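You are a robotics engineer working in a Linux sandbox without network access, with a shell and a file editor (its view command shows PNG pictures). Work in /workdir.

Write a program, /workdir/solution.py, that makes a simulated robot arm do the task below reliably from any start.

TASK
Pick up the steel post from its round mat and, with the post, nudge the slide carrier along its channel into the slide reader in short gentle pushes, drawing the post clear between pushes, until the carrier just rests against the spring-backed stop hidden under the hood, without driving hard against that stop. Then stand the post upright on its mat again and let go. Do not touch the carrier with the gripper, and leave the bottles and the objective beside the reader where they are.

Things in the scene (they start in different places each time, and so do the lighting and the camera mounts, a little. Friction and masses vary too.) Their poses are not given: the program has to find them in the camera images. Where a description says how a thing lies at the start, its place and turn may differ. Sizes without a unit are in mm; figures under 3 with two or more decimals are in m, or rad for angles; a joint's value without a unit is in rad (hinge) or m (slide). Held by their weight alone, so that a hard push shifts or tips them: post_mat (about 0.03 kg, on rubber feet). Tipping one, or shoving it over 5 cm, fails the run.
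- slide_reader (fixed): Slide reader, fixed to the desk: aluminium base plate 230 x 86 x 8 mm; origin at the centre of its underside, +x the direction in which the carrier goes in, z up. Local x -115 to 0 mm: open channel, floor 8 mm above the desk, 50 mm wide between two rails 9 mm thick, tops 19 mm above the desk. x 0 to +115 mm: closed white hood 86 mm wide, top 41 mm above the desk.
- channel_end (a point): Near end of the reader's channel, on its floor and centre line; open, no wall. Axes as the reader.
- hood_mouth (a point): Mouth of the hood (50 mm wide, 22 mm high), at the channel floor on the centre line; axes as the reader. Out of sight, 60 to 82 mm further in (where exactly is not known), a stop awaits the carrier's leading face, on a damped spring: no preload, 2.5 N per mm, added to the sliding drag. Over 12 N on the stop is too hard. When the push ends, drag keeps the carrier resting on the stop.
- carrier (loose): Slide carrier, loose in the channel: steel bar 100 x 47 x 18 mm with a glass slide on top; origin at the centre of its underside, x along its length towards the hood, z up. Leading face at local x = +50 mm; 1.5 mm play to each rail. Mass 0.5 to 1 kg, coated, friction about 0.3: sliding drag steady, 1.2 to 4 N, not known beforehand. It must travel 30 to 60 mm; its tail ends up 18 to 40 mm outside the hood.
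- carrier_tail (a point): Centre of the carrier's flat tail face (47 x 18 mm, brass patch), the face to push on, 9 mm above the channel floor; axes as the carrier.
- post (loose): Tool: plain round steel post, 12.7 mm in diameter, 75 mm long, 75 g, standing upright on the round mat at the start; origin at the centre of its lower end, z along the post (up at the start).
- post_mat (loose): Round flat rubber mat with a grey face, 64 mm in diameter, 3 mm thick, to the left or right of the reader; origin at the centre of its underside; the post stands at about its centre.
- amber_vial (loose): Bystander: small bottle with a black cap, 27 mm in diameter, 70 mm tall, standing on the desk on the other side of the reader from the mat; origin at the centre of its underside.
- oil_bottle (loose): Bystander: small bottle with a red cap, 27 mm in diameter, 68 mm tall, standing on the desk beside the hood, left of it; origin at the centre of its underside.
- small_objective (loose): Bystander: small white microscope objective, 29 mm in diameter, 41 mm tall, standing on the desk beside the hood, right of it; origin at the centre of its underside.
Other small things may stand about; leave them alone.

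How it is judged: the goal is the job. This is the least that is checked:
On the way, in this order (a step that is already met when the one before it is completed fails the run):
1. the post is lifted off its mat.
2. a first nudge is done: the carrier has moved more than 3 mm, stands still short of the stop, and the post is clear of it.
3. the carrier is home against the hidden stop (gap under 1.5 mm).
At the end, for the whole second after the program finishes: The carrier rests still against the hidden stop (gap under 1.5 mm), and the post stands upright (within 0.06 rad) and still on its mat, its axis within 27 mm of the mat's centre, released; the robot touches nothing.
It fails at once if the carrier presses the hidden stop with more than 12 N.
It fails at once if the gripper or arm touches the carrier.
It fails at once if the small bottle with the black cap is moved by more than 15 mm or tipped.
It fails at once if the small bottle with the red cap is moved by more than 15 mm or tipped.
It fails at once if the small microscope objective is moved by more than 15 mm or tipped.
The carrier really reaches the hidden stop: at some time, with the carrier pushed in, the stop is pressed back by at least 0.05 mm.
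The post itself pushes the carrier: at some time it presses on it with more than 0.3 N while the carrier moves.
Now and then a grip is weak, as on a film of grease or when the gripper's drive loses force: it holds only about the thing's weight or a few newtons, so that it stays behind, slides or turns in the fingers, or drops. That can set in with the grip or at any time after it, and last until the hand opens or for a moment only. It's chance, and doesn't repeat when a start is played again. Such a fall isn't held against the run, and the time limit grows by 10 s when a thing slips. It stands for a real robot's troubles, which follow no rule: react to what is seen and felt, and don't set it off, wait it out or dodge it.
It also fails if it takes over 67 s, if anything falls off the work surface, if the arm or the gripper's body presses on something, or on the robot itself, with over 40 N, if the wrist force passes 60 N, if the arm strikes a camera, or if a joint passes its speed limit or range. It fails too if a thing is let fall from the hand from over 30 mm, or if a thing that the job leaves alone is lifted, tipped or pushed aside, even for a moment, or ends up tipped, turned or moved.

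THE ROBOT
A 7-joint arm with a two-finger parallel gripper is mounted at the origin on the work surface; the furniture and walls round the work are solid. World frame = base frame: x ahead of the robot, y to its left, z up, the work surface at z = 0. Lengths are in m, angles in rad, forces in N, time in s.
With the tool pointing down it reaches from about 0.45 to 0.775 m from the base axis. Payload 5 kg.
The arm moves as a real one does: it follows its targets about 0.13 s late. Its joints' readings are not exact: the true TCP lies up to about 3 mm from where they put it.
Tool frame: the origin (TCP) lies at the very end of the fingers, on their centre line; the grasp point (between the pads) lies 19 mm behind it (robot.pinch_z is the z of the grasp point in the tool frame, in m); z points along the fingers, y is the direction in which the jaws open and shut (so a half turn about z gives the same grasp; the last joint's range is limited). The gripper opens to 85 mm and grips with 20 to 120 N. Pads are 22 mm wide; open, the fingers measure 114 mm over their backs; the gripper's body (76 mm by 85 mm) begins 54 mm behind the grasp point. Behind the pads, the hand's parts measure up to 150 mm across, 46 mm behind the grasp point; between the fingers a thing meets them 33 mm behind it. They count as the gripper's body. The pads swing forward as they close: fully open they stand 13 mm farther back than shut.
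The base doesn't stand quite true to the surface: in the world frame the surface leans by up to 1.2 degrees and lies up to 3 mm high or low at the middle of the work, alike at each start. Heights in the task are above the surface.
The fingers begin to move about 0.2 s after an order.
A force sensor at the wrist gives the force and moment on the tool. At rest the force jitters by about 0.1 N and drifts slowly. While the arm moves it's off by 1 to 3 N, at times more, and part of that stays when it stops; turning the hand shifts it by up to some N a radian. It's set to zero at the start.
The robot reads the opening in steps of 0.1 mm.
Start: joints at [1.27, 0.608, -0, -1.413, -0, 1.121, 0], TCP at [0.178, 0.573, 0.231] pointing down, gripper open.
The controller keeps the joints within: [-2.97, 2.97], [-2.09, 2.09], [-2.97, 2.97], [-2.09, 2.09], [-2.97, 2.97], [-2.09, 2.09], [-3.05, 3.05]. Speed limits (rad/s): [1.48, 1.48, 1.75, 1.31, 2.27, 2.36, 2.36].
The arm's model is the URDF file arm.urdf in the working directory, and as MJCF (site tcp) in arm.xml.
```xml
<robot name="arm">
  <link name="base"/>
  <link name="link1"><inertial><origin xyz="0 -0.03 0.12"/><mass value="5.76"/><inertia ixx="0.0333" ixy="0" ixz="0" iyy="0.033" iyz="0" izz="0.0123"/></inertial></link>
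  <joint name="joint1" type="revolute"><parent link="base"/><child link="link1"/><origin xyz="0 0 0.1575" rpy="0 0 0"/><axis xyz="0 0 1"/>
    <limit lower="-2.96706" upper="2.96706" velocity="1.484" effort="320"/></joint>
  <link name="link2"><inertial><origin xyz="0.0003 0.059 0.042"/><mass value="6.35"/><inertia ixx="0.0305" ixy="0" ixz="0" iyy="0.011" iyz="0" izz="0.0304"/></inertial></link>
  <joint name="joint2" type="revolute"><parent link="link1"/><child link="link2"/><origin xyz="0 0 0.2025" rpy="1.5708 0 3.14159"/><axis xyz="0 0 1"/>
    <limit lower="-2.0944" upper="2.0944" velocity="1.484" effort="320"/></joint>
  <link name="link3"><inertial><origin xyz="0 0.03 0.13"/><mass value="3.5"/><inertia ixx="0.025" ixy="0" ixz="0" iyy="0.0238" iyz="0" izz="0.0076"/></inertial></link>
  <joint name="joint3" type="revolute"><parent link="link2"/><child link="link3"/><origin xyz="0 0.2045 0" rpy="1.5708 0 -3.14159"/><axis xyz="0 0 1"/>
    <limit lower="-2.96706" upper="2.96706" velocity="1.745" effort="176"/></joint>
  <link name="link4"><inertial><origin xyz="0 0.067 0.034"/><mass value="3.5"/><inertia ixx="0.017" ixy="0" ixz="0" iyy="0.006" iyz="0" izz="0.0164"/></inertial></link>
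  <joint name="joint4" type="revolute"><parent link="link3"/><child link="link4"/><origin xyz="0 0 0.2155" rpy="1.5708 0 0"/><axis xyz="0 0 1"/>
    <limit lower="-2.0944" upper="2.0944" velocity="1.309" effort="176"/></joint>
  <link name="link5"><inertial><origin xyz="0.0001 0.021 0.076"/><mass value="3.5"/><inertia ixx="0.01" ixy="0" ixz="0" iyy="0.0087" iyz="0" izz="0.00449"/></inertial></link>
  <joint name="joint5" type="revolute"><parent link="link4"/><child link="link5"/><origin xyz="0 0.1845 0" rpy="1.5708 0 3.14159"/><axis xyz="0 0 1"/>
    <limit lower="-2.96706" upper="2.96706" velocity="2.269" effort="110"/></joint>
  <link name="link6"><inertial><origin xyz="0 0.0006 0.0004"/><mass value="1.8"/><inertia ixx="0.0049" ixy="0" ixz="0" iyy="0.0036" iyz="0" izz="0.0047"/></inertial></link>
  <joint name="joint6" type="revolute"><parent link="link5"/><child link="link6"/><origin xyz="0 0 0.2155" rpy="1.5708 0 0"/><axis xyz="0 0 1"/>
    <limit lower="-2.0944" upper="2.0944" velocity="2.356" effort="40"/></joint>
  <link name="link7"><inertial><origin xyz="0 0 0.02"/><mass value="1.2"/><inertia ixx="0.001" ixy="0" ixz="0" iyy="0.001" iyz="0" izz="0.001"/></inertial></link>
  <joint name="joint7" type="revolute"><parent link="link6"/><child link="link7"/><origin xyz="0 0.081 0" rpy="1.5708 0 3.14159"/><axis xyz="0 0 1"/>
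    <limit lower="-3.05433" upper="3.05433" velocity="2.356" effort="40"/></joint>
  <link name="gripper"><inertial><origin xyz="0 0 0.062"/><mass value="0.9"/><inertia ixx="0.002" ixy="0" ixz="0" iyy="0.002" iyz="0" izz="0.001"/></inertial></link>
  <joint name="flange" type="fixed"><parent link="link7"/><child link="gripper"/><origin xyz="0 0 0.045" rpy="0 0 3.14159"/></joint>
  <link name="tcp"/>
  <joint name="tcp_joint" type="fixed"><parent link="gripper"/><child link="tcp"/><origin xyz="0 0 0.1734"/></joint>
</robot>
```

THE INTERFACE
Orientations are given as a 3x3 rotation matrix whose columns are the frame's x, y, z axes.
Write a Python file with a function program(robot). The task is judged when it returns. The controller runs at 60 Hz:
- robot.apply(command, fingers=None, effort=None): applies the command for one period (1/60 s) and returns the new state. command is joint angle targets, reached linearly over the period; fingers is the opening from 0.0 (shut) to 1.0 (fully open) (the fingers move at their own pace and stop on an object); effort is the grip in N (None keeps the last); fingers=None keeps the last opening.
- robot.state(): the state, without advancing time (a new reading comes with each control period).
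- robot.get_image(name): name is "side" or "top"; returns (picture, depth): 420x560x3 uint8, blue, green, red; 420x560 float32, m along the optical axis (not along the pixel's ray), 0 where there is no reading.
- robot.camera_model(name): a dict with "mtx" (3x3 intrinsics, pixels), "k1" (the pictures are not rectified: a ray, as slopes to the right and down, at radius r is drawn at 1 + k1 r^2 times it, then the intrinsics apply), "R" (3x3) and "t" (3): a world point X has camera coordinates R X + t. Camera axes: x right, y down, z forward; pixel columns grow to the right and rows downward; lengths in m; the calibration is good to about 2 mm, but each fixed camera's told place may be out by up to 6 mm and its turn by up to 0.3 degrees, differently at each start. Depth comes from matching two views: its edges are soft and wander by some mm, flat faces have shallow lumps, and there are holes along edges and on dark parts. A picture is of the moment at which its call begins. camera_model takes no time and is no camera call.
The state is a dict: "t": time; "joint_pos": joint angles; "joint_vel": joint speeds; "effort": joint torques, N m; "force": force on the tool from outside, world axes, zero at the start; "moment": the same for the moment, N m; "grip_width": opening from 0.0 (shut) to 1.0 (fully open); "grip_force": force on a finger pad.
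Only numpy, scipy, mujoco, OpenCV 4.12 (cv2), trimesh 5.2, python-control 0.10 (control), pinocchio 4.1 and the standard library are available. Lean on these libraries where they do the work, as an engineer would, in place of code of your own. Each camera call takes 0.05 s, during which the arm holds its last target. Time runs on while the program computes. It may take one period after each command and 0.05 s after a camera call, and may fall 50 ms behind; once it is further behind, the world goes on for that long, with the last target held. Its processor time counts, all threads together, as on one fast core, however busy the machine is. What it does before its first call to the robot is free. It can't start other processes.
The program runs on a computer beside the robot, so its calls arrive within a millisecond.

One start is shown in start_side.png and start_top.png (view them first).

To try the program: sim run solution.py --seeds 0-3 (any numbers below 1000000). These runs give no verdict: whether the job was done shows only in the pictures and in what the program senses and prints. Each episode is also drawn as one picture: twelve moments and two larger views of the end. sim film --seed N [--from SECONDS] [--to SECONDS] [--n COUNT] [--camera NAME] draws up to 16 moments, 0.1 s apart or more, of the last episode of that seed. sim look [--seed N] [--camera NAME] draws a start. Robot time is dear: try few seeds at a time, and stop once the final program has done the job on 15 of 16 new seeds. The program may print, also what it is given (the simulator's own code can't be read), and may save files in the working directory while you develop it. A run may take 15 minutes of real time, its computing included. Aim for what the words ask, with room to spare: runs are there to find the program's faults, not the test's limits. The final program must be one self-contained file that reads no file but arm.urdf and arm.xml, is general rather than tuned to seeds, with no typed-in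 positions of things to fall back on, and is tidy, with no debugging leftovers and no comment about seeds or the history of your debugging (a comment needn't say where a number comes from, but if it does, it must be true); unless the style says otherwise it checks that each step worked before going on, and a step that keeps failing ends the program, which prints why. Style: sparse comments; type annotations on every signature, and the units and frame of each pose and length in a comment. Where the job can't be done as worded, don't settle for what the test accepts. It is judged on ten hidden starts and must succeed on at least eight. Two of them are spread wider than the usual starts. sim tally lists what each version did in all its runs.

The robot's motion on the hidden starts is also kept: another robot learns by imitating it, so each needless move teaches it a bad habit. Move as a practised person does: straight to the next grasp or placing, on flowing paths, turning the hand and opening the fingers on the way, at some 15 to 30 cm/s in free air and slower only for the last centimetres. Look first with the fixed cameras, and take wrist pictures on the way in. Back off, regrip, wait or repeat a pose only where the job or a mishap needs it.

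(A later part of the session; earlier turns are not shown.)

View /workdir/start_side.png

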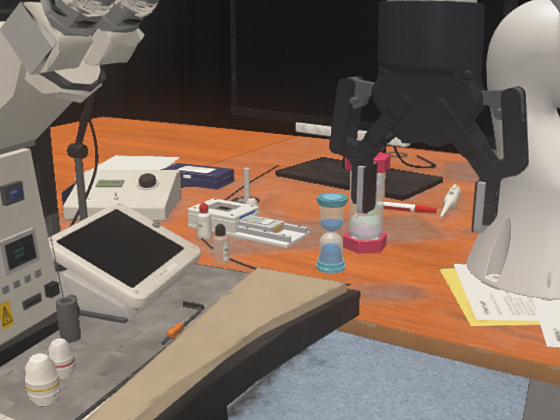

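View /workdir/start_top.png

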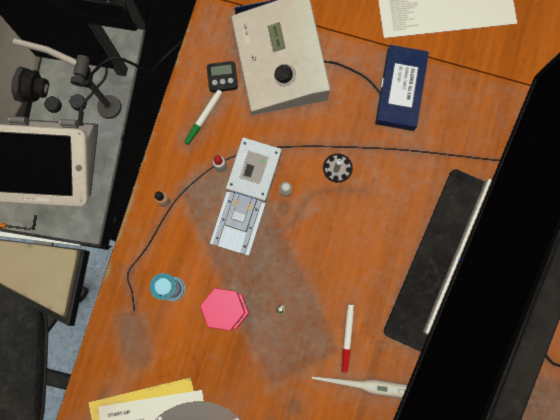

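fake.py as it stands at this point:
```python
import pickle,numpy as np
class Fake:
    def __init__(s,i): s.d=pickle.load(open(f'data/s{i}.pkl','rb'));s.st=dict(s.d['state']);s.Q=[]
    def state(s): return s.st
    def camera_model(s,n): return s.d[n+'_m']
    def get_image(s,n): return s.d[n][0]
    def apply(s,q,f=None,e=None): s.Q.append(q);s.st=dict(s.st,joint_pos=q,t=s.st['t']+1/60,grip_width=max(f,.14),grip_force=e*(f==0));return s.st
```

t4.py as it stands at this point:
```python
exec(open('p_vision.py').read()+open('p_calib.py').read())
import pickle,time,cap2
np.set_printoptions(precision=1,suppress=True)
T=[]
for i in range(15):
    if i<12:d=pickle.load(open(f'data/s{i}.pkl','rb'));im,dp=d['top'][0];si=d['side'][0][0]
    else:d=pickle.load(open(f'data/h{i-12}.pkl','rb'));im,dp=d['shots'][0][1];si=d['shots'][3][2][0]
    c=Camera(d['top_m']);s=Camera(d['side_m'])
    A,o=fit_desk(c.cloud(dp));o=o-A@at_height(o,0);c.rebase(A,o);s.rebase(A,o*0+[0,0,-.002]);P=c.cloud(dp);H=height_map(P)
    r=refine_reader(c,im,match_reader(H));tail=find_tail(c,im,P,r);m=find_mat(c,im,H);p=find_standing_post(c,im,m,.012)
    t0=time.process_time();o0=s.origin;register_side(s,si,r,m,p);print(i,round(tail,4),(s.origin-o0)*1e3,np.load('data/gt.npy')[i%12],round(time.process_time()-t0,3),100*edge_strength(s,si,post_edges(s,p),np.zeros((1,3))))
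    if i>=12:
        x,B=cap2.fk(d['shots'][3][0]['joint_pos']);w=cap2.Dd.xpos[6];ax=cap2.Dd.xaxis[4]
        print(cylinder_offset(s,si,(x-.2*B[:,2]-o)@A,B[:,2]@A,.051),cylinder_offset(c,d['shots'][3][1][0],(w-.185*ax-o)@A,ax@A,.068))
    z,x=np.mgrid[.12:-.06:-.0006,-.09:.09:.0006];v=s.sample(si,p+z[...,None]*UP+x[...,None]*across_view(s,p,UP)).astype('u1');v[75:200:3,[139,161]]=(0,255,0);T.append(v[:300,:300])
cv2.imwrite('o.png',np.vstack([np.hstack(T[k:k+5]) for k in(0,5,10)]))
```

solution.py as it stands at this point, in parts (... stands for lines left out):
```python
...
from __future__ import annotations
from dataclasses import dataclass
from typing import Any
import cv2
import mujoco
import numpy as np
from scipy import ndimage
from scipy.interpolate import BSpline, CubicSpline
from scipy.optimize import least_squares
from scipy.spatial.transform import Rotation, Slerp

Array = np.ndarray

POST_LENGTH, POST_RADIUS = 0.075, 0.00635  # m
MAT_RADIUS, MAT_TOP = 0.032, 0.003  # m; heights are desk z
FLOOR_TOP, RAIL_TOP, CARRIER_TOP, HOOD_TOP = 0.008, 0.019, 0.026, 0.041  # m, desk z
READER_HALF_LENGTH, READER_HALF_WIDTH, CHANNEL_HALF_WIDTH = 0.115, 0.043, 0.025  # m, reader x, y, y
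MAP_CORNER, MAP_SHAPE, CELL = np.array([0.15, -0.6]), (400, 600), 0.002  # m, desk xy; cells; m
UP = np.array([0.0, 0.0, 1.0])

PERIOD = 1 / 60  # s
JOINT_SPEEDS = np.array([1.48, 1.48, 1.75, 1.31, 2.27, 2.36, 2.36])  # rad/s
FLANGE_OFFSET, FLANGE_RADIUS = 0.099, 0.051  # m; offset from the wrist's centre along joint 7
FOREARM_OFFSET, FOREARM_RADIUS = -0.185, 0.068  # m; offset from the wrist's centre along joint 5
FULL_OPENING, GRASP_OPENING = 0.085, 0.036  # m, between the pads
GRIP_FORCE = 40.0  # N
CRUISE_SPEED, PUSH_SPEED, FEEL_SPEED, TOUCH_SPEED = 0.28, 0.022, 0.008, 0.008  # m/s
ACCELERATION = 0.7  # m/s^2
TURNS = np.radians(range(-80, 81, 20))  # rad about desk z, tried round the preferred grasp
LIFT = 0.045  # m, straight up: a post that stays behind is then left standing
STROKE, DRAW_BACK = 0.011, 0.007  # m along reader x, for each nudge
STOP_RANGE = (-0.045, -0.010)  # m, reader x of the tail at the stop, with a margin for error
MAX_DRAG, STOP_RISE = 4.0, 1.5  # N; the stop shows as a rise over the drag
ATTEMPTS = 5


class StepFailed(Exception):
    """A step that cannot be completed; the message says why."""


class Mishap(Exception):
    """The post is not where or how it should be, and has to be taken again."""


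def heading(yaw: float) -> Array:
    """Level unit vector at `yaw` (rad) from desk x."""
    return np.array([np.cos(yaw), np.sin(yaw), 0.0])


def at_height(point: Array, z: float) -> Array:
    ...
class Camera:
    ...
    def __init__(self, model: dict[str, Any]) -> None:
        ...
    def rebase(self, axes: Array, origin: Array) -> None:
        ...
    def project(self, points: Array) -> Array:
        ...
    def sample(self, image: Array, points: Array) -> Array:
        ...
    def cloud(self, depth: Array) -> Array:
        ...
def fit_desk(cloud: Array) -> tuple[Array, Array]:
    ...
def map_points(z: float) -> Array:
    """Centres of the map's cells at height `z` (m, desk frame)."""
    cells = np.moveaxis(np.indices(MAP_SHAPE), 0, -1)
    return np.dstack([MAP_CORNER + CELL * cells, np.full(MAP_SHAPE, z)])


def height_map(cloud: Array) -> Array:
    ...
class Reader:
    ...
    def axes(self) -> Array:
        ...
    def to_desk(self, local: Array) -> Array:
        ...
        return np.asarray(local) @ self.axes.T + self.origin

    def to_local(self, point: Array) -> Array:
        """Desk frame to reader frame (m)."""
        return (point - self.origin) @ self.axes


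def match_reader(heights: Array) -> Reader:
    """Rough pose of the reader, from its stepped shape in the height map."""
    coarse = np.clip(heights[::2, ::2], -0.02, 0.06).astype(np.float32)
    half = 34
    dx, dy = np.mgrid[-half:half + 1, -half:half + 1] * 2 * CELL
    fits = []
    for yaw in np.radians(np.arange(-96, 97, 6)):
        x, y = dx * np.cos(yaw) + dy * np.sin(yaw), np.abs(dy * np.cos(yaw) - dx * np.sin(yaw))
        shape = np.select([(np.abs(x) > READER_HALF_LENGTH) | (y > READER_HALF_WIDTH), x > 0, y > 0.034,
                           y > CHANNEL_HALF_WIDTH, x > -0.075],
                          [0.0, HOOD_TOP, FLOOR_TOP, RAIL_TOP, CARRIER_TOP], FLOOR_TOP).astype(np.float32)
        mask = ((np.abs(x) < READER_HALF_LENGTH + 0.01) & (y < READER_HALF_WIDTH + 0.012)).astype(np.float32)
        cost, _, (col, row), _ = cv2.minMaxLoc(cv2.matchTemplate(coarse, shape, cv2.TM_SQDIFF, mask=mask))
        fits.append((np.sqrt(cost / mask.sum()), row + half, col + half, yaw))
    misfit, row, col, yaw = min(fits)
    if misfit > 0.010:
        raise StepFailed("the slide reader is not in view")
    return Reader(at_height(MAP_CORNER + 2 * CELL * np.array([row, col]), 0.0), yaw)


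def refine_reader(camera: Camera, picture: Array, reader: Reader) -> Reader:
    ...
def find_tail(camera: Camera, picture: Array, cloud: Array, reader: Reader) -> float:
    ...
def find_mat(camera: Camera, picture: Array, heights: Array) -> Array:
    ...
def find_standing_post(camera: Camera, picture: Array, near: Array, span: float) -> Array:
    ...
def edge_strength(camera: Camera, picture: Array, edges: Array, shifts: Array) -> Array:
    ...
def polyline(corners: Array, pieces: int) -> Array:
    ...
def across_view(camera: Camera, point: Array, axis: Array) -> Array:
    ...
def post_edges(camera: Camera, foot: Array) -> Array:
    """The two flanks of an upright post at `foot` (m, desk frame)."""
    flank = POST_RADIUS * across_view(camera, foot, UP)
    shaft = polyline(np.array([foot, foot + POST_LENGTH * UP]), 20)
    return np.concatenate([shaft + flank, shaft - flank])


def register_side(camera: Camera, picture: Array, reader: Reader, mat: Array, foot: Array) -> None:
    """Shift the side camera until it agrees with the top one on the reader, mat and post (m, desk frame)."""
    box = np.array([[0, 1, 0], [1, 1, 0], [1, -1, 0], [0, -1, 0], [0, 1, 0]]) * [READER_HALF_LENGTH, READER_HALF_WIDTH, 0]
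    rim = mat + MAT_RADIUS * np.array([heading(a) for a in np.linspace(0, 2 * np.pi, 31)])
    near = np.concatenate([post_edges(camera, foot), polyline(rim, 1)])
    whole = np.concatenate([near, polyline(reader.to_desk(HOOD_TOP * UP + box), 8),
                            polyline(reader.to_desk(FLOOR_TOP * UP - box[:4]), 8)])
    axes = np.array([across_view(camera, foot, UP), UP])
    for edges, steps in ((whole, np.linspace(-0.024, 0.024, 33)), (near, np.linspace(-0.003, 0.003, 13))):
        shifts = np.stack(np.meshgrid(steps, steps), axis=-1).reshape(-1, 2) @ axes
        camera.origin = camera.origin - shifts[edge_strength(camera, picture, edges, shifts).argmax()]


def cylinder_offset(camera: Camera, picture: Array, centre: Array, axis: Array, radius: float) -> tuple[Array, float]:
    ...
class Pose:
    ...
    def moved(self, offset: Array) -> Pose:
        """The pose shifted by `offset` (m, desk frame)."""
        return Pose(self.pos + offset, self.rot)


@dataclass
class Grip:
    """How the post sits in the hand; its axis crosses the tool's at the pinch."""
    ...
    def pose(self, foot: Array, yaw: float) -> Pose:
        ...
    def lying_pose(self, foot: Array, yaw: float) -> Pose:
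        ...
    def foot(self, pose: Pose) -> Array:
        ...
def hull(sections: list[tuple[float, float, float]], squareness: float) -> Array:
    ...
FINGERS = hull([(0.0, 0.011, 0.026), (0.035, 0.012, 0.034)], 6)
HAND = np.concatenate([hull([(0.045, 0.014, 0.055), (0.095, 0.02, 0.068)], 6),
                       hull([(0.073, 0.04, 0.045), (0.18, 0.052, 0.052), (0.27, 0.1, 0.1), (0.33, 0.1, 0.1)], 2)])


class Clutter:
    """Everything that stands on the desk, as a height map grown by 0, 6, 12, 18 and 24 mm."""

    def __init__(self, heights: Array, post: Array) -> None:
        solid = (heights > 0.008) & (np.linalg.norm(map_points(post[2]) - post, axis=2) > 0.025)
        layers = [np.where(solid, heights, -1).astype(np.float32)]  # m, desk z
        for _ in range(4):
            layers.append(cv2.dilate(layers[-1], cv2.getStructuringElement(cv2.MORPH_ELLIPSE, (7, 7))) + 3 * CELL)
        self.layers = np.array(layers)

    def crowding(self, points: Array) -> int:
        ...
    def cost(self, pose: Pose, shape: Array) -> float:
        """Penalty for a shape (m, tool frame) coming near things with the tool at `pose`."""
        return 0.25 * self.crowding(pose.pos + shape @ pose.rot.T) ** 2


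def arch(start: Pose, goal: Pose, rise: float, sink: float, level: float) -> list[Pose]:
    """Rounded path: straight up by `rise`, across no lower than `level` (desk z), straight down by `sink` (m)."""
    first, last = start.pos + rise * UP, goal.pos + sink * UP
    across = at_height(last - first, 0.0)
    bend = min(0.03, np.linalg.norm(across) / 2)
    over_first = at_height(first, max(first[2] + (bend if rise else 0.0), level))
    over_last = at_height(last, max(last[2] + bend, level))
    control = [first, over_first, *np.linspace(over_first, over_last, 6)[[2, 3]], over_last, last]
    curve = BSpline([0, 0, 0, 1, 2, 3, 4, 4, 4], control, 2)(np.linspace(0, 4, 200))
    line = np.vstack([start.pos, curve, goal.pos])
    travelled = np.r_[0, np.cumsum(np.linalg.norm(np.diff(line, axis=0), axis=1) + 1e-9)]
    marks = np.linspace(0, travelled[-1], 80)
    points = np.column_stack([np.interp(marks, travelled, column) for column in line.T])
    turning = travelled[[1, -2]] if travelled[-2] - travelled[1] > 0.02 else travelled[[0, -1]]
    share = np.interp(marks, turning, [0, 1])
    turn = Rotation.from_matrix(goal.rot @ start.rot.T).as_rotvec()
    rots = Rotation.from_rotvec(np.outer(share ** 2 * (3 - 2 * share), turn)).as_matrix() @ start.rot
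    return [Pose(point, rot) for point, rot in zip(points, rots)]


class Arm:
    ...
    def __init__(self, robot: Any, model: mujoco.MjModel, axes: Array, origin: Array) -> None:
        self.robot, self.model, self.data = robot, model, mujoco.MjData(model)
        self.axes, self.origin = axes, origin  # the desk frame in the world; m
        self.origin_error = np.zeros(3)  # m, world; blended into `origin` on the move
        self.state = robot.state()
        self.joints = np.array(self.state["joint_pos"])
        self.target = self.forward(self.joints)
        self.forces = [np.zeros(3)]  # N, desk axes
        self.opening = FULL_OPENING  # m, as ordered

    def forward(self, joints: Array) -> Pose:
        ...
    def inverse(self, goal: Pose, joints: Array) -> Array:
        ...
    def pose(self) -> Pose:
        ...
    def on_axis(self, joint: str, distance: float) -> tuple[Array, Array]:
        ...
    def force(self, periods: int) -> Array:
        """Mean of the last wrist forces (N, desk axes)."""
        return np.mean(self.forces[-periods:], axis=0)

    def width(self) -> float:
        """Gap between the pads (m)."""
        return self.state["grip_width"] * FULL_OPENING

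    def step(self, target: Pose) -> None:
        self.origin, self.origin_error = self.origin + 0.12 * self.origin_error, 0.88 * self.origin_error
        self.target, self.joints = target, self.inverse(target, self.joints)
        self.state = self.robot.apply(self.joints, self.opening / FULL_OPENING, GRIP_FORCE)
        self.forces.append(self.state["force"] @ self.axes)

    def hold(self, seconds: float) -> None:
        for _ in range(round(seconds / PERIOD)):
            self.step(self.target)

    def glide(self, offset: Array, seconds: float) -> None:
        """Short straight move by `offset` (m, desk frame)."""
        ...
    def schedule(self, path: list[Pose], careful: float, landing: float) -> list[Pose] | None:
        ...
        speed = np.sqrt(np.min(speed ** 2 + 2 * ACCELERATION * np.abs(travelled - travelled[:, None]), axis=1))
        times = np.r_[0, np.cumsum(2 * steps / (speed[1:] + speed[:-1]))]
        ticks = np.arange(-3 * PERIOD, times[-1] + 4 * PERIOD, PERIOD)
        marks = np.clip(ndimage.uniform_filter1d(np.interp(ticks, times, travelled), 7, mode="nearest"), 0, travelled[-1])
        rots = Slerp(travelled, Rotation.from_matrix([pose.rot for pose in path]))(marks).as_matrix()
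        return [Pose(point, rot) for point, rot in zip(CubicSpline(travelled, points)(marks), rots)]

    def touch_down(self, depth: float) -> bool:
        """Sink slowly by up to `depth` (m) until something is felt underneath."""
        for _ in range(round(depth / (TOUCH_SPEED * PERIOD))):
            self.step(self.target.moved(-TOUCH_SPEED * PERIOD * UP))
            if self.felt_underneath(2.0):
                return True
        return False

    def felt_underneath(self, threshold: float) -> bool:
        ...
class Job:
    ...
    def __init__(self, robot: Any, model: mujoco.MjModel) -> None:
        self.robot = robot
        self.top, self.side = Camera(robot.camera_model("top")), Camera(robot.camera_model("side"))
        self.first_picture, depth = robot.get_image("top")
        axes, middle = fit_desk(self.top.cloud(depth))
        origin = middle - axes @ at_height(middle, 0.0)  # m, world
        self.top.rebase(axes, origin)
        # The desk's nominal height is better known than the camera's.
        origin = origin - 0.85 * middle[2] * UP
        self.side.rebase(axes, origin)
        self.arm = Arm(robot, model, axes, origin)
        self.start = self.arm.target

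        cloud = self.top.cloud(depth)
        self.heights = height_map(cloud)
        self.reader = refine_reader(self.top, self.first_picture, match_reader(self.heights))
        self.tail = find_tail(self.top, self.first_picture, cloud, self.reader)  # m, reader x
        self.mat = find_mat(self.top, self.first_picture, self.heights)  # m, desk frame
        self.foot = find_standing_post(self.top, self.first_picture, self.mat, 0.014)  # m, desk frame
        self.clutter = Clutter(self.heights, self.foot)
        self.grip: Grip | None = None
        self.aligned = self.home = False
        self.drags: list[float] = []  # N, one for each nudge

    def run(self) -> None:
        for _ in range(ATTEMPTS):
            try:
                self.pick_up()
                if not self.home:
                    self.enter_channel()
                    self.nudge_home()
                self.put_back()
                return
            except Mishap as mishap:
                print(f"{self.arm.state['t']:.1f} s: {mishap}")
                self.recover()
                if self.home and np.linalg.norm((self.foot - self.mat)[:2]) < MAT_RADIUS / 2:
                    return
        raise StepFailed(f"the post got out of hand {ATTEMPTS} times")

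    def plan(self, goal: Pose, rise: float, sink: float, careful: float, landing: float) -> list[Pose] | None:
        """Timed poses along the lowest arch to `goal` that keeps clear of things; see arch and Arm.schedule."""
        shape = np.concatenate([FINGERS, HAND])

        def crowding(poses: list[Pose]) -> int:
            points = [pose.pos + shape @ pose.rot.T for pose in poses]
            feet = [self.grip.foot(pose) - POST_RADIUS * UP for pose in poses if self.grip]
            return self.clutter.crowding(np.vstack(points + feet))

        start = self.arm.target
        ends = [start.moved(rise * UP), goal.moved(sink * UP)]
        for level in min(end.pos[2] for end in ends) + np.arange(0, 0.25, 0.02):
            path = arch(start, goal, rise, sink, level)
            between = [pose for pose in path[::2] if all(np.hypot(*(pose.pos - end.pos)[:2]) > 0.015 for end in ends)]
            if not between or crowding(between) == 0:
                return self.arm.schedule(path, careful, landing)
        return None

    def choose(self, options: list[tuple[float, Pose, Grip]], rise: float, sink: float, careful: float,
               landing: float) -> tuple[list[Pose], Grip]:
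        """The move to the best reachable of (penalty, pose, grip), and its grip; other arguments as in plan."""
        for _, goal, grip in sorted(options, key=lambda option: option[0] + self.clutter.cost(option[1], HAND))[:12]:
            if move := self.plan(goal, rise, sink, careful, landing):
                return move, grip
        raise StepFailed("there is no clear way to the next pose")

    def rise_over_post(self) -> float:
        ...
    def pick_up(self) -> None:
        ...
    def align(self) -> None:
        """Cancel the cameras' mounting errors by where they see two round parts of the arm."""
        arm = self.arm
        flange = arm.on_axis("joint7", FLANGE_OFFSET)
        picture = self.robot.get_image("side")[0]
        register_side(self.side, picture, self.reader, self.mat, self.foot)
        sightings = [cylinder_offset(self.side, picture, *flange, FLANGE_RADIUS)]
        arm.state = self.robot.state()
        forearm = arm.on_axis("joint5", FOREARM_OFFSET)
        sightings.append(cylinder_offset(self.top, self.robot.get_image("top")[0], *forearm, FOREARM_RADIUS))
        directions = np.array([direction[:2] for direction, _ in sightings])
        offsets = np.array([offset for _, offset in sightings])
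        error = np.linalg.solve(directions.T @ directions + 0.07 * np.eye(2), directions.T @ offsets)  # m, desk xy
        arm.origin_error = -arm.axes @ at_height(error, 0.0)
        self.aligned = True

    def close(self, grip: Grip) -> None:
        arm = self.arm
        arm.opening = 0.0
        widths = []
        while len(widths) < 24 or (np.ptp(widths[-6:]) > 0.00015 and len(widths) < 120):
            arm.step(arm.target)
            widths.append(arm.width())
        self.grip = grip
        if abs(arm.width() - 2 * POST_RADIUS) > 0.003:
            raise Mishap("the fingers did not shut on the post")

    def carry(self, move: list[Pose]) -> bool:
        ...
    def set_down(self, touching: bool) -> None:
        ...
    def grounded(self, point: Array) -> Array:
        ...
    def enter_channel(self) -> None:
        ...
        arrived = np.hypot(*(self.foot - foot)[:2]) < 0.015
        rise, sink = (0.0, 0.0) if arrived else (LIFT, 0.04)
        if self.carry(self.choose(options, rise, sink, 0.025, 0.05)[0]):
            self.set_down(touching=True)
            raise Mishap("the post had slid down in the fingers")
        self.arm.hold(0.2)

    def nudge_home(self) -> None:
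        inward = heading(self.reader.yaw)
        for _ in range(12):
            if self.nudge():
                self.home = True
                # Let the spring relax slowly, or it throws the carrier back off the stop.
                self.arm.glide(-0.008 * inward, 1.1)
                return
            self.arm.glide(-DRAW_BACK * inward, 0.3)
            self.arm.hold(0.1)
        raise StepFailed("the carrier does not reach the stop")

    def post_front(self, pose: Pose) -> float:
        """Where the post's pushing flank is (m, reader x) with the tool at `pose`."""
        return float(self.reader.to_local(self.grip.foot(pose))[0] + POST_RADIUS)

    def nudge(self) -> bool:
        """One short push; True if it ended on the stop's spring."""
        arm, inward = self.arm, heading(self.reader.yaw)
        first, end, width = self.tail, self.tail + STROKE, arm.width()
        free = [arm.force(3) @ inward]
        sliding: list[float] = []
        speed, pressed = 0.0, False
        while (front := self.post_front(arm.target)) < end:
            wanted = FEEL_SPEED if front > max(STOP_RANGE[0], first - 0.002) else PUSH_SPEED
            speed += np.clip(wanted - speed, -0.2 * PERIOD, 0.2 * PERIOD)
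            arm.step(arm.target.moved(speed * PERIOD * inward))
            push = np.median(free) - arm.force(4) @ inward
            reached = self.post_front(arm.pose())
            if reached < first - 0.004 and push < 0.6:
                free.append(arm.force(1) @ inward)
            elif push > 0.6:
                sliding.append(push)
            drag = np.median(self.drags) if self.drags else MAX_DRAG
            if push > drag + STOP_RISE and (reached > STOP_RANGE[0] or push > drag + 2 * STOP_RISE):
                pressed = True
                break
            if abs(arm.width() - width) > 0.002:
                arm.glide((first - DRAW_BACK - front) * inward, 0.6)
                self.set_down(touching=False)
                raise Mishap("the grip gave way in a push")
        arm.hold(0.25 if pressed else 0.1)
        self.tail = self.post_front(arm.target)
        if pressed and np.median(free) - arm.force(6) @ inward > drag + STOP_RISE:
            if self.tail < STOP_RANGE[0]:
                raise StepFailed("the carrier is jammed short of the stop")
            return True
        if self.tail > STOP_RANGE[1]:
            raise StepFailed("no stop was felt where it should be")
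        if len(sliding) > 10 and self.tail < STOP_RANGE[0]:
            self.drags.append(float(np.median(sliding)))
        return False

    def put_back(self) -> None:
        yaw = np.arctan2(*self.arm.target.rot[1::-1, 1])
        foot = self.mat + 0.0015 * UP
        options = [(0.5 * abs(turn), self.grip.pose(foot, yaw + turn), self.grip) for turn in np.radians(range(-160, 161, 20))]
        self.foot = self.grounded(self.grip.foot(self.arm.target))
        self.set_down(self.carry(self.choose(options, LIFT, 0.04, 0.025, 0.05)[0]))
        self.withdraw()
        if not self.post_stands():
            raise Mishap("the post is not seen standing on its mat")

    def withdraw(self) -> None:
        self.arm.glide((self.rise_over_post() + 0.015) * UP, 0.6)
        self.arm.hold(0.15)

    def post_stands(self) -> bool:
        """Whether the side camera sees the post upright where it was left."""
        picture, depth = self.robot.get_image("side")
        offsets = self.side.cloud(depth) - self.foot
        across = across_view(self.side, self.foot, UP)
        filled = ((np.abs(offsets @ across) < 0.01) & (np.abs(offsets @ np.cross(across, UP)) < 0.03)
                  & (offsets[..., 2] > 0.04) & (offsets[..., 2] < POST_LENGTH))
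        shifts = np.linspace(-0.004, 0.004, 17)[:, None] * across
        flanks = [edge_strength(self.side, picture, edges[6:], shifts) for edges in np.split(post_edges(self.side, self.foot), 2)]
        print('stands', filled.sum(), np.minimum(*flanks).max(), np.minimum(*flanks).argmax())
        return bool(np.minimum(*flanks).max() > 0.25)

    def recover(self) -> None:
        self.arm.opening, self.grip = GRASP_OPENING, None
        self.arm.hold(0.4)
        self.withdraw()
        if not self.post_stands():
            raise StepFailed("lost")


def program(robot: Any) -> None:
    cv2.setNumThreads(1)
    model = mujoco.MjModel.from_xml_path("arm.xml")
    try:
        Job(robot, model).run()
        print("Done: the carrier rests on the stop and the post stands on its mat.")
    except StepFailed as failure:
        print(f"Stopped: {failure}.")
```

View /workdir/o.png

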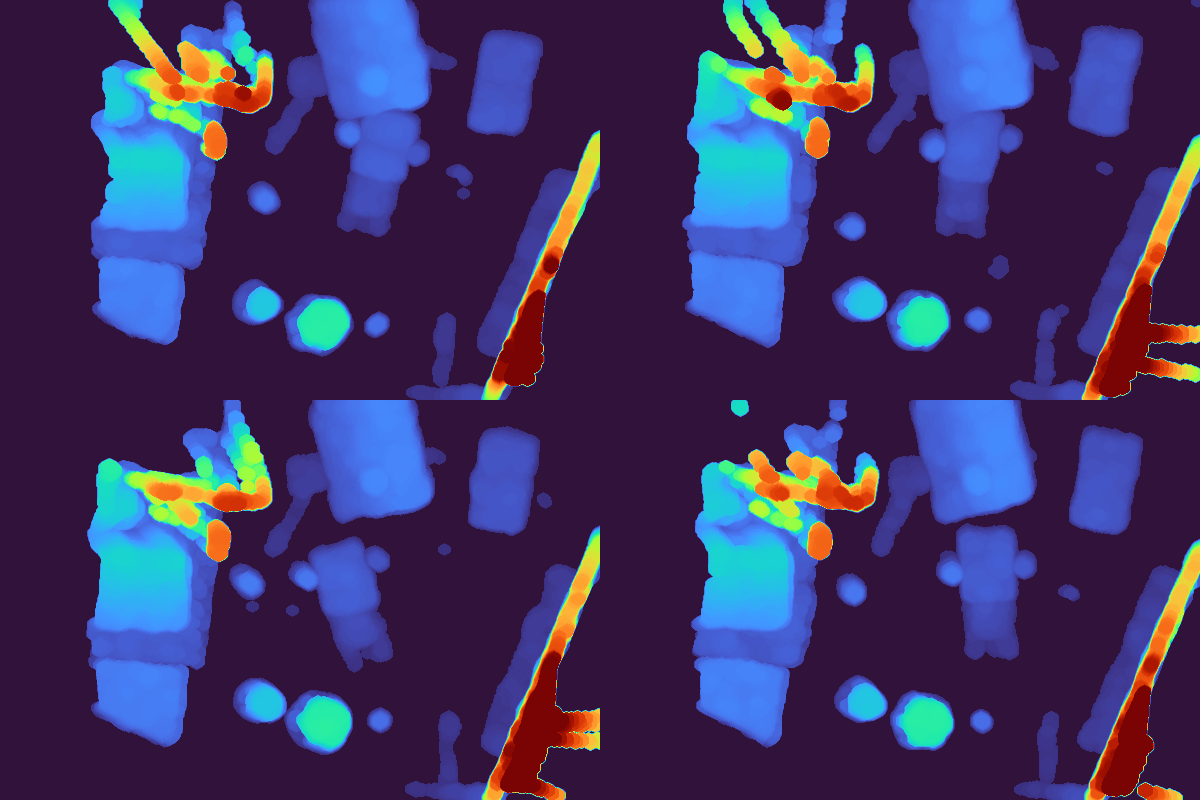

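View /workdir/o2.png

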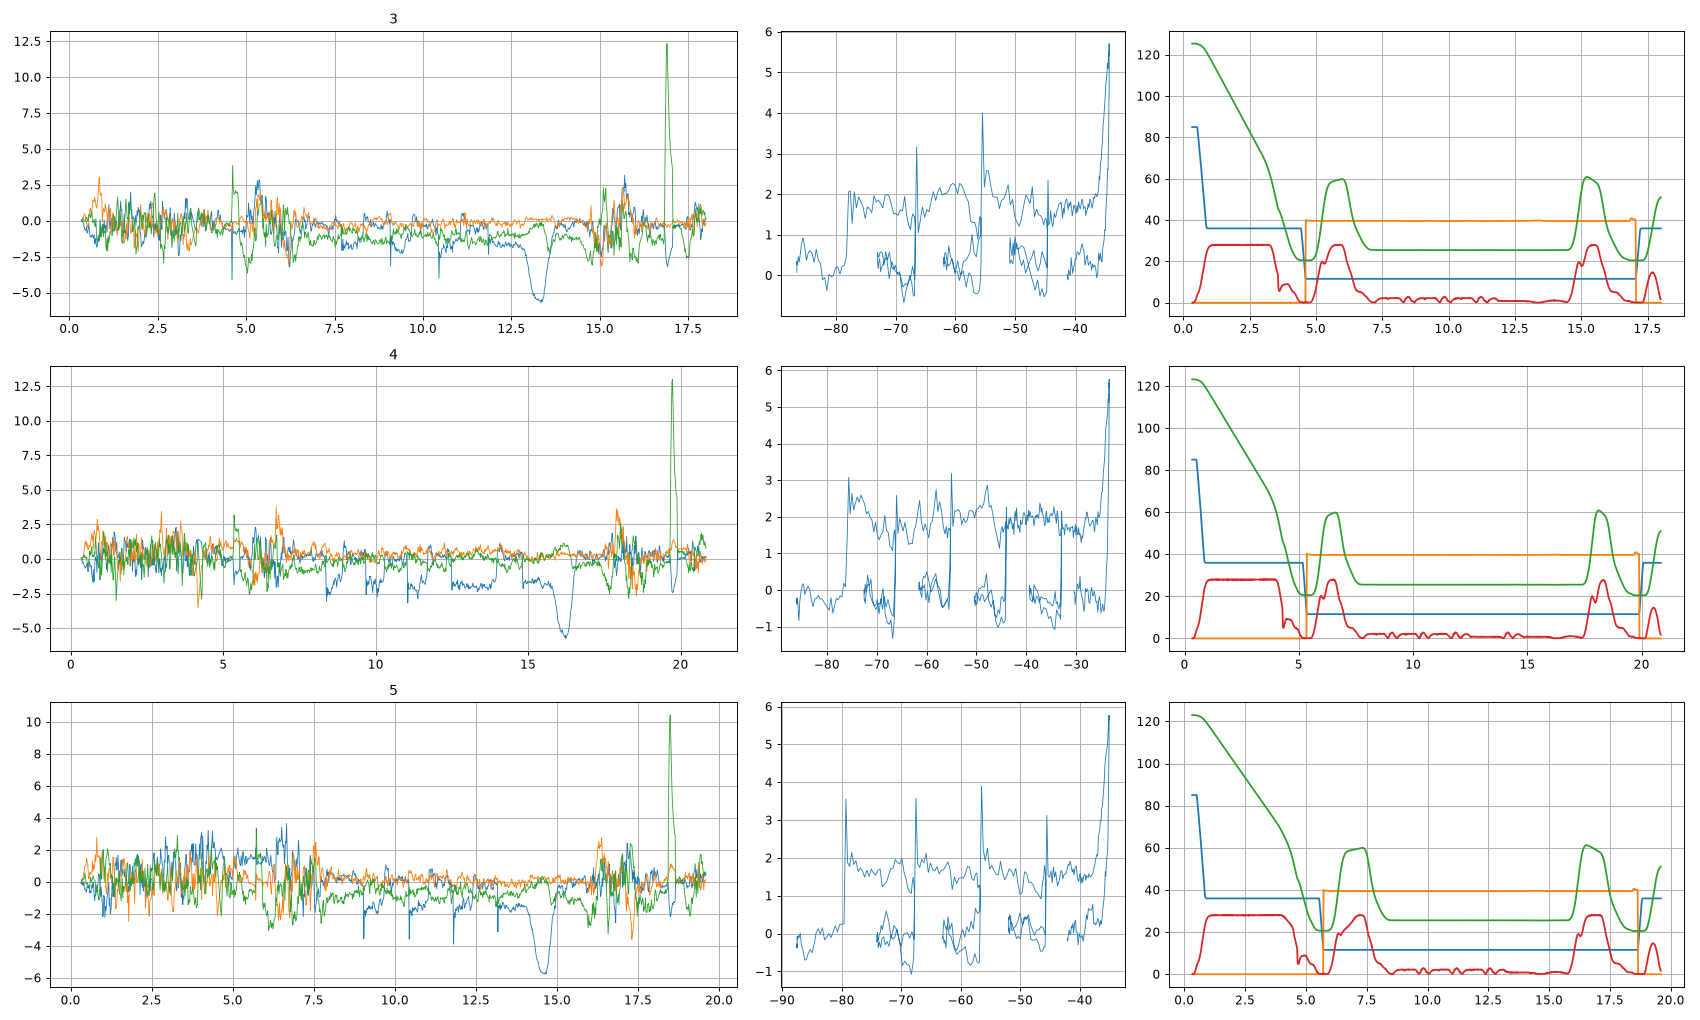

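```bash
cd /workdir; cat > ed.py <<'E'
def sub(f,*pairs):
    s=open(f).read()
    for a,b in pairs:
        if isinstance(a,tuple):
            i=s.index(a[0]);k=s.index(a[1],i) if a[1] else len(s);s=s[:i]+b+s[k:]
        else:
            assert s.count(a)==1,(a,s.count(a));s=s.replace(a,b)
    open(f,'w').write(s)
E
python3 - <<'E'
from ed import sub
sub('p_vision.py',
('GRIP_FORCE = 40.0','GRIP_FORCE = 30.0'),
('CRUISE_SPEED, PUSH_SPEED, FEEL_SPEED, TOUCH_SPEED = 0.28, 0.022, 0.008, 0.008','CRUISE_SPEED, PUSH_SPEED, FEEL_SPEED = 0.28, 0.022, 0.008'),
(('LIFT = ','STROKE'),'LIFT = 0.03  # m, straight up and down at the ends of a carry\n'),
(('class Mishap','def heading'),'''class Slipped(Exception):
    """The post has moved in the fingers; it hangs over a place where it can be stood and taken again."""


class Lost(Exception):
    """The post is not where it should be and has to be looked for."""


'''),
('def match_reader(','''def reader_shape(x: Array, y: Array, tail: float) -> Array:
    """Height of the reader at x, y with the carrier's tail at `tail` (all m, reader frame); 0 beside it."""
    y = np.abs(y)
    return np.select([(np.abs(x) > READER_HALF_LENGTH) | (y > READER_HALF_WIDTH), x > 0,
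                      y > CHANNEL_HALF_WIDTH + RAIL_WIDTH, y > CHANNEL_HALF_WIDTH, x > tail],
                     [0.0, HOOD_TOP, FLOOR_TOP, RAIL_TOP, CARRIER_TOP], FLOOR_TOP).astype(np.float32)


def match_reader('''),
(('        shape = np.select','        mask = '),'        shape = reader_shape(x, y, -0.075)\n'),
(('READER_HALF_LENGTH, READER','MAP_CORNER'),'''READER_HALF_LENGTH = 0.115  # m, reader x
READER_HALF_WIDTH, CHANNEL_HALF_WIDTH, RAIL_WIDTH = 0.043, 0.025, 0.009  # m, reader y
'''))
open('p_vision.py','a').write('''

def find_lying_post(evidence: Array) -> tuple[Array, float]:
    """Centre (m, desk frame, z = 0) and yaw of the post-sized bar in a map of evidence (0 to 1)."""
    half = 24
    offsets = np.moveaxis(np.mgrid[-half:half + 1, -half:half + 1], 0, -1) * CELL

    def bar(yaw: float, margin: float) -> Array:
        return ((np.abs(offsets @ heading(yaw)[:2]) < POST_LENGTH / 2 + margin)
                & (np.abs(offsets @ heading(yaw + np.pi / 2)[:2]) < POST_RADIUS + margin)).astype(np.float32)

    fits = []
    for yaw in np.radians(np.arange(0, 180, 6)):
        inner, border = bar(yaw, 0.0), bar(yaw, 0.008) - bar(yaw, 0.002)
        response = cv2.matchTemplate(evidence, inner / inner.sum() - border / border.sum(), cv2.TM_CCORR)
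        _, score, _, (col, row) = cv2.minMaxLoc(response)
        fits.append((score, row, col, yaw))
    score, row, col, yaw = max(fits)
    if score < 0.35:
        raise StepFailed("the fallen post is not in view")
    weights = (evidence[row:row + 2 * half + 1, col:col + 2 * half + 1] * bar(yaw, 0.004)).ravel()
    spread = np.cov(offsets.reshape(-1, 2).T, aweights=weights)
    centre = MAP_CORNER + CELL * (np.array([row, col]) + half) + np.average(offsets.reshape(-1, 2), 0, weights)
    return at_height(centre, 0.0), np.arctan2(2 * spread[0, 1], spread[0, 0] - spread[1, 1]) / 2
''')
sub('p_motion.py',
('''    control = [first, over_first, *np.linspace(over_first, over_last, 6)[[2, 3]], over_last, last]
''','''    # Bow out round the base, where the elbow cannot fold far enough.
    middle = np.linspace(over_first, over_last, 4)[1:3]
    radii = np.hypot(middle[:, 0], middle[:, 1])
    middle[:, :2] *= 1 + (np.clip(0.51 - radii, 0, 0.2 * np.linalg.norm(across)) / radii)[:, None]
    control = [first, over_first, *middle, over_last, last]
'''),
(('    def __init__(self, heights','        for _ in range(4)'),'''    def __init__(self, heights: Array) -> None:
        layers = [np.where(heights > 0.007, heights, -1).astype(np.float32)]  # m, desk z
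'''),
('''        self.opening = FULL_OPENING  # m, as ordered
''','''        self.opening = FULL_OPENING  # m, as ordered
        self.faltered = False  # the grip has been weak since the fingers shut
'''),
('''    def step(self''','''    def weak(self) -> bool:
        return self.state["grip_force"] < 0.6 * GRIP_FORCE

    def step(self'''),
('''@ self.axes)

    def hold''','''@ self.axes)
        self.faltered |= self.weak()

    def follow(self, move: list[Pose]) -> None:
        for pose in move:
            self.step(pose)

    def hold'''),
(('    def touch_down',None),'''    def touch_down(self, depth: float, speed: float) -> bool:
        """Sink by up to `depth` (m) at `speed` (m/s) until something is felt underneath."""
        for _ in range(round(depth / (speed * PERIOD))):
            self.step(self.target.moved(-speed * PERIOD * UP))
            if self.felt_underneath(2.5):
                return True
        return False

    def felt_underneath(self, threshold: float) -> bool:
        """Whether the upward force has just risen by `threshold` (N); if so the arm stops where it is."""
        if self.force(1)[2] - np.median(self.forces[-12:], axis=0)[2] < threshold:
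            return False
        lag = max(0.0, self.pose().pos[2] - self.target.pos[2])
        here = self.target.moved(lag * UP)
        self.follow([here.moved(min(1.5 * lag, 0.003) * UP), here])
        return True
'''))
sub('p_job.py',
('self.heights = height_map(cloud)','heights = height_map(cloud)'),('match_reader(self.heights)','match_reader(heights)'),('self.first_picture, self.heights)','self.first_picture, heights)'),
('''        self.clutter = Clutter(self.heights, self.foot)
''','''        self.fallen: tuple[Array, float] | None = None  # centre (m, desk frame) and yaw of a lying post
        self.heights = heights * (np.linalg.norm(map_points(MAT_TOP) - self.mat, axis=2) > MAT_RADIUS)  # m, desk z
        self.clutter = Clutter(self.ground())
'''),
(('    def run(','    def plan('),'''    def run(self) -> None:
        for _ in range(ATTEMPTS):
            try:
                if self.fallen:
                    self.stand_up()
                if self.home and self.on_mat():
                    return
                self.pick_up()
                if not self.home:
                    self.enter_channel()
                    self.nudge_home()
                self.put_back()
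                return
            except Slipped as mishap:
                print(f"{self.arm.state['t']:.1f} s: {mishap}; taking it again.")
                self.set_down()
            except Lost as mishap:
                print(f"{self.arm.state['t']:.1f} s: {mishap}; looking for it.")
                self.search()
        raise StepFailed(f"the post got out of hand {ATTEMPTS} times")

    def on_mat(self) -> bool:
        return bool(np.hypot(*(self.foot - self.mat)[:2]) < MAT_RADIUS / 2)

    def ground(self) -> Array:
        """Height map (m, desk z) of the scene without the post."""
        local = self.reader.to_local(map_points(0.0))
        shape = reader_shape(local[..., 0], local[..., 1], self.tail)
        return np.where(shape > 0, shape, self.heights)

    def grounded(self, point: Array) -> Array:
        """`point` dropped on to the mat, the reader or the desk (m, desk frame)."""
        if np.hypot(*(point - self.mat)[:2]) < MAT_RADIUS:
            return at_height(point, MAT_TOP)
        return at_height(point, float(reader_shape(*self.reader.to_local(point)[:2], self.tail)))

'''),
('''            if not between or crowding(between) == 0:''','''            if not between or crowding(between) <= unavoidable:'''),
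('''        for level in min(''','''        unavoidable = min(3, crowding([end.moved(0.1 * UP) for end in ends]))
        for level in min('''),
(('        self.grip = grip\n','    def nudge_home'),'''        self.grip, arm.faltered = grip, False
        if abs(arm.width() - 2 * POST_RADIUS) > 0.004:
            raise Lost("the fingers did not shut on the post")

    def check_held(self) -> None:
        if self.arm.width() < POST_RADIUS:
            raise Lost("the post slipped out of the fingers")

    def carry(self, options: list[tuple[float, Pose, Grip]], lift: float) -> bool:
        """Take the post up by `lift` (m), across and down; True if it met something on the way down."""
        arm = self.arm
        move = self.choose(options, lift, lift, 0.02, 0.04)[0]
        for pose in move:
            arm.step(pose)
            self.check_held()
            if arm.weak() and np.linalg.norm(pose.pos - move[0].pos) < LIFT and not self.fallen:
                raise Slipped("the grip is too weak to lift the post")
            if np.linalg.norm(pose.pos - move[-1].pos) < LIFT:
                # After a weak moment the post may hang lower, so the rest is left to touch.
                if arm.faltered:
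                    break
                if arm.felt_underneath(6.0):
                    return True
        return False

    def set_down(self, touching: bool = False) -> None:
        """Stand the post on what is under it and open the fingers."""
        arm = self.arm
        foot = self.grip.foot(arm.target)
        self.foot = self.grounded(foot)
        gap = foot[2] - self.foot[2]
        if not touching and gap > 0.003:
            arm.hold(0.25)
            arm.touch_down(gap + 0.004, 0.014)
        elif not touching:
            arm.touch_down(gap + 0.006, 0.006)
        self.release()

    def release(self) -> None:
        self.arm.opening, self.grip, self.fallen = GRASP_OPENING, None, None
        self.arm.hold(0.35)

    def enter_channel(self) -> None:
        """Hang the post behind the carrier; the jaws shut along the push, so that a pad backs the post."""
        foot = self.reader.to_desk([self.tail - POST_RADIUS - 0.009, 0.0, FLOOR_TOP + 0.005])
        options = [(2 * abs(turn), self.grip.pose(foot, self.reader.yaw + turn), self.grip) for turn in TURNS]
        if self.carry(options, LIFT if np.hypot(*(self.foot - foot)[:2]) > 0.015 else 0.0):
            self.arm.glide(0.001 * UP, 0.1)
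            raise Slipped("the post has slid down in the fingers")
        self.arm.hold(0.2)
        if self.arm.faltered:
            raise Slipped("the grip on the post weakened on the way")

'''),
(('    def nudge(self','def program'),'''    def nudge(self) -> bool:
        """One short push; True if it ended on the stop's spring."""
        arm, inward = self.arm, heading(self.reader.yaw)
        drag = np.median(self.drags) if self.drags else MAX_DRAG
        free, sliding = [arm.force(3) @ inward], []  # N, before and in contact
        speed, resisted = 0.0, False
        while not resisted and not arm.faltered and (front := self.post_front(arm.target)) < self.tail + STROKE:
            wanted = FEEL_SPEED if front > max(STOP_RANGE[0], self.tail - 0.002) else PUSH_SPEED
            speed += np.clip(wanted - speed, -0.2 * PERIOD, 0.2 * PERIOD)
            arm.step(arm.target.moved(speed * PERIOD * inward))
            push, reached = np.median(free) - arm.force(4) @ inward, self.post_front(arm.pose())
            if reached < self.tail - 0.004:
                free.append(arm.force(1) @ inward)
            elif reached > self.tail + 0.002:
                sliding.append(push)
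            resisted = push > drag + STOP_RISE * (1 if reached > STOP_RANGE[0] else 2)
            if resisted and speed > 1.5 * FEEL_SPEED:
                arm.target = arm.target.moved((reached - self.post_front(arm.target)) * inward)
        arm.hold(0.25 if resisted else 0.1)
        self.check_held()
        self.tail = max(self.tail, self.post_front(arm.target))
        if arm.faltered:
            arm.glide((self.tail - DRAW_BACK - self.post_front(arm.target)) * inward, 0.6)
            raise Slipped("the grip on the post weakened in a push")
        # Unlike a jolt or sensor noise, the spring goes on pushing back once the arm is still.
        if resisted and self.tail > STOP_RANGE[0] and np.median(free) - arm.force(6) @ inward > drag + 1.5 * STOP_RISE:
            return True
        if self.tail > STOP_RANGE[1]:
            raise StepFailed("no stop was felt where it should be")
        if sliding and not resisted:
            self.drags.append(float(np.clip(np.median(sliding), MIN_DRAG, MAX_DRAG + 0.5)))
        return False

    def put_back(self) -> None:
        arm = self.arm
        yaw = np.arctan2(*arm.target.rot[1::-1, 1])
        foot = self.mat + (0.008 if self.fallen else 0.001) * UP
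        options = [(0.5 * abs(turn), self.grip.pose(foot, yaw + turn), self.grip)
                   for turn in np.radians(range(-160, 161, 20))]
        self.set_down(self.carry(options, LIFT))
        arm.glide((self.rise_over_post() + 0.015) * UP, 0.6)
        arm.hold(0.15)
        if post_visibility(self.side, self.robot.get_image("side")[0], self.foot) < self.visibility / 2:
            raise Lost("the post is not seen standing on its mat")

    def search(self) -> None:
        """Swing out of the top camera's way and find the post, standing or lying."""
        arm = self.arm
        self.release()
        azimuth = np.mean([np.arctan2(point[1], point[0]) for point in (self.start.pos, self.reader.origin)])
        aside = Pose(at_height(0.48 * heading(azimuth), self.start.pos[2]), Grip().pose(self.mat, 0.0).rot)
        arm.follow(self.choose([(0.0, aside, Grip())], self.rise_over_post(), 0.0, 0.0, CRUISE_SPEED)[0])
        arm.hold(0.15)
        ground = self.ground()
        self.clutter = Clutter(ground)
        last = None
        for _ in range(12):
            place = self.locate(ground)
            if not self.fallen or (last is not None and np.linalg.norm(place - last) < 0.0015):
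                return
            last = place
        raise StepFailed("the fallen post does not come to rest")

    def locate(self, ground: Array) -> Array:
        """Find the post on `ground` (m, desk z) by what has changed; gives its place (m, desk frame)."""
        picture, depth = self.robot.get_image("top")
        cloud = self.top.cloud(depth)
        cloud[ndimage.maximum_filter(cloud[..., 2] > 0.115, 17)] = np.nan
        heights = height_map(cloud)
        try:
            self.mat = find_mat(self.top, picture, heights)
        except StepFailed:
            print("The mat is partly hidden; taking it to be where it was.")
        nearby = np.linalg.norm(map_points(0.0) - (self.mat + self.reader.origin) / 2, axis=2) < 0.35
        tall = ndimage.gaussian_filter(heights - ndimage.maximum_filter(ground, 9), 1) * (heights > 0.02) * nearby
        if tall.max() > 0.03:
            near = self.grounded(map_points(0.0)[np.unravel_index(tall.argmax(), MAP_SHAPE)])
            self.foot, self.fallen = self.grounded(find_standing_post(self.top, picture, near, 0.01)), None
            return self.foot
        change = self.top.sample(cv2.absdiff(picture, self.first_picture).max(axis=2), map_points(POST_RADIUS))
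        evidence = np.clip(change / 30 - 0.3, 0, 1) * np.clip((heights - ground) / 0.004 + 0.5, 0, 1)
        centre, yaw = find_lying_post((evidence * nearby * (heights != 0)).astype(np.float32))
        support = np.median([self.grounded(centre + along * heading(yaw))[2] for along in (-0.03, 0.0, 0.03)])
        sight = self.top.origin - centre
        self.fallen = centre + POST_RADIUS * UP + sight * support / sight[2], yaw
        return self.fallen[0]

    def stand_up(self) -> None:
        """Take the lying post by one end with the hand leant over it, and turn it upright on to the mat."""
        arm = self.arm
        centre, yaw = self.fallen
        options = []
        for up_yaw in (yaw, yaw + np.pi):
            for lean in np.radians([-60, -45, 45, 60]):
                grip = Grip(lean, 0.06, 0.0)
                pose = grip.lying_pose(centre - POST_LENGTH / 2 * heading(up_yaw), up_yaw - np.sign(lean) * np.pi / 2)
                if self.clutter.crowding(pose.moved(0.003 * UP).place(np.concatenate([FINGERS, HAND]))) < 5:
                    turn = Rotation.from_matrix(pose.rot @ arm.target.rot.T).magnitude()
                    options.append((turn + self.clutter.cost(pose, FINGERS), pose.moved(0.007 * UP), grip))
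        move, grip = self.choose(options, 0.0, 0.04, 0.02, 0.05)
        arm.follow(move)
        arm.hold(0.15)
        if arm.touch_down(0.015, 0.01):
            arm.glide(0.0035 * UP, 0.15)
        self.close(grip)
        self.put_back()


'''),
('''        self.aligned = self.home = False
''','''        self.aligned = self.home = False
        self.visibility = 0.0  # of the post on its mat, from the side
'''),
('''        sightings = [cyl''','''        self.visibility = post_visibility(self.side, picture, self.foot)
        sightings = [cyl'''),
('pose.pos + shape @ pose.rot.T','pose.place(shape)'))
sub('p_motion.py',('pose.pos + shape @ pose.rot.T','pose.place(shape)'),('''        return Pose(self.pos + offset, self.rot)
''','''        return Pose(self.pos + offset, self.rot)

    def place(self, points: Array) -> Array:
        """Tool frame to desk frame (m)."""
        return self.pos + points @ self.rot.T
'''))
sub('p_calib.py',('def register_side','''def post_visibility(camera: Camera, picture: Array, foot: Array) -> float:
    """How well both flanks of an upright post show near `foot` (m, desk frame), 0 to 1."""
    shifts = np.linspace(-0.006, 0.006, 25)[:, None] * across_view(camera, foot, UP)
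    flanks = [edge_strength(camera, picture, edges[6:], shifts) for edges in np.split(post_edges(camera, foot), 2)]
    return float(np.minimum(*flanks).max())


def register_side'''))
sub('p_dev.py',("'recover'","'search','locate','stand_up'"),("            return v","            if n=='locate': print('locate',j.fallen,j.foot,j.mat)\n            if n=='put_back': print('vis',round(j.visibility,2),round(post_visibility(j.side,r.pics[-1][2][0],j.foot),2))\n            return v"))
E
cat p_vision.py p_calib.py p_motion.py p_job.py > solution.py
cat > t6.py <<'E'
from solution import *
from fake import Fake
import time
np.set_printoptions(precision=3,suppress=True)
M=mujoco.MjModel.from_xml_path('arm.xml')
for i in range(12):
    f=Fake(i);j=Job(f,M);j.aligned=True;o=[]
    for fn in(j.pick_up,j.enter_channel,j.put_back):
        n=len(f.Q);fn();o.append((round(f.st['t'],1),round(float(np.arctan2(*j.arm.target.rot[1::-1,1])),2),j.grip and j.grip.lean,round(float(max(j.arm.forward(q).pos[2] for q in f.Q[n:])),3)))
    print(i,round(j.reader.yaw,2),o,(abs(np.diff(f.Q,axis=0))*60/JOINT_SPEEDS).max().round(2),np.min(f.Q,0)[3].round(2))
rng=np.random.default_rng(0);ok=0
for k in range(36):
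    f=Fake(k%12);j=Job(f,M);j.aligned=True;j.locate=lambda g:0;j.search()
    u=rng.uniform();c=u*j.mat+(1-u)*j.reader.to_desk([-.07,0,0])+rng.normal(size=3)*.03;c=j.grounded(c)+POST_RADIUS*UP;j.fallen=c,rng.uniform(0,3.14)
    try:j.stand_up();j.pick_up();ok+=1
    except StepFailed as e:print(k,j.reader.to_local(c),c,j.grip,bool(j.fallen))
print(ok)
E
OMP_NUM_THREADS=1 python3 t6.py
```

```text
0 -0.52 [(4.8, -0.43, 0.0, 0.246), (7.3, -0.52, 0.0, 0.111), (11.9, -0.52, None, 0.112)] 0.57 -1.95
1 0.55 [(5.1, -0.48, 0.0, 0.245), (7.7, 0.55, 0.0, 0.109), (12.4, 0.55, None, 0.11)] 0.61 -1.97
2 -0.0 [(3.7, 0.16, 0.0, 0.246), (5.9, -0.0, 0.0, 0.109), (10.2, -0.0, None, 0.11)] 0.38 -1.94
3 -0.16 [(4.2, -0.05, 0.0, 0.251), (6.6, -0.16, 0.0, 0.109), (11.0, -0.16, None, 0.11)] 0.6 -1.95
4 -0.26 [(5.0, -0.49, 0.0, 0.247), (7.3, -0.26, 0.0, 0.109), (11.6, -0.26, None, 0.11)] 0.56 -1.86
5 -0.13 [(5.4, -0.6, 0.0, 0.246), (8.0, -0.13, 0.0, 0.109), (12.7, -0.13, None, 0.11)] 0.6 -1.88
6 0.28 [(4.9, -0.57, 0.0, 0.248), (7.1, 0.28, 0.0, 0.109), (11.4, 0.28, None, 0.11)] 0.52 -1.94
7 -0.35 [(5.0, -0.6, 0.0, 0.248), (7.1, -0.35, 0.0, 0.109), (11.4, -0.35, None, 0.11)] 0.4 -1.89
8 0.04 [(5.1, -0.55, 0.0, 0.247), (7.2, 0.04, 0.0, 0.109), (11.5, 0.04, None, 0.11)] 0.6 -1.87
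9 -0.34 [(3.8, 0.07, 0.0, 0.248), (6.5, -0.34, 0.0, 0.109), (11.2, -0.34, None, 0.11)] 0.38 -1.85
10 -0.33 [(5.2, -0.66, 0.0, 0.244), (7.6, -0.33, 0.0, 0.109), (12.1, -0.33, None, 0.11)] 0.53 -1.91
11 -0.16 [(5.2, -0.62, 0.0, 0.247), (7.5, -0.16, 0.0, 0.109), (12.0, -0.16, None, 0.11)] 0.6 -1.9
0 [ 0.041 -0.074  0.006] [ 0.529 -0.172  0.006] None True
4 [-0.023 -0.013  0.032] [ 0.577 -0.163  0.032] Grip(lean=np.float64(1.0471975511965976), reach=0.06, back=0.0) True
17 [-0.044 -0.182  0.006] [ 0.53  -0.31   0.006] Grip(lean=np.float64(1.0471975511965976), reach=0.06, back=0.0) True
18 [-0.09  -0.154  0.006] [ 0.489 -0.28   0.006] None False
19 [-0.08  -0.115  0.006] [ 0.456 -0.271  0.006] None False
20 [-0.087 -0.056  0.006] [ 0.47  -0.237  0.006] None True
28 [ 0.011 -0.07   0.006] [ 0.595 -0.227  0.006] Grip(lean=np.float64(1.0471975511965976), reach=0.06, back=0.0) True
31 [-0.062 -0.186  0.006] [ 0.449 -0.345  0.006] None False
32 [-0.12  -0.047  0.006] [ 0.438 -0.229  0.006] None True
27
```

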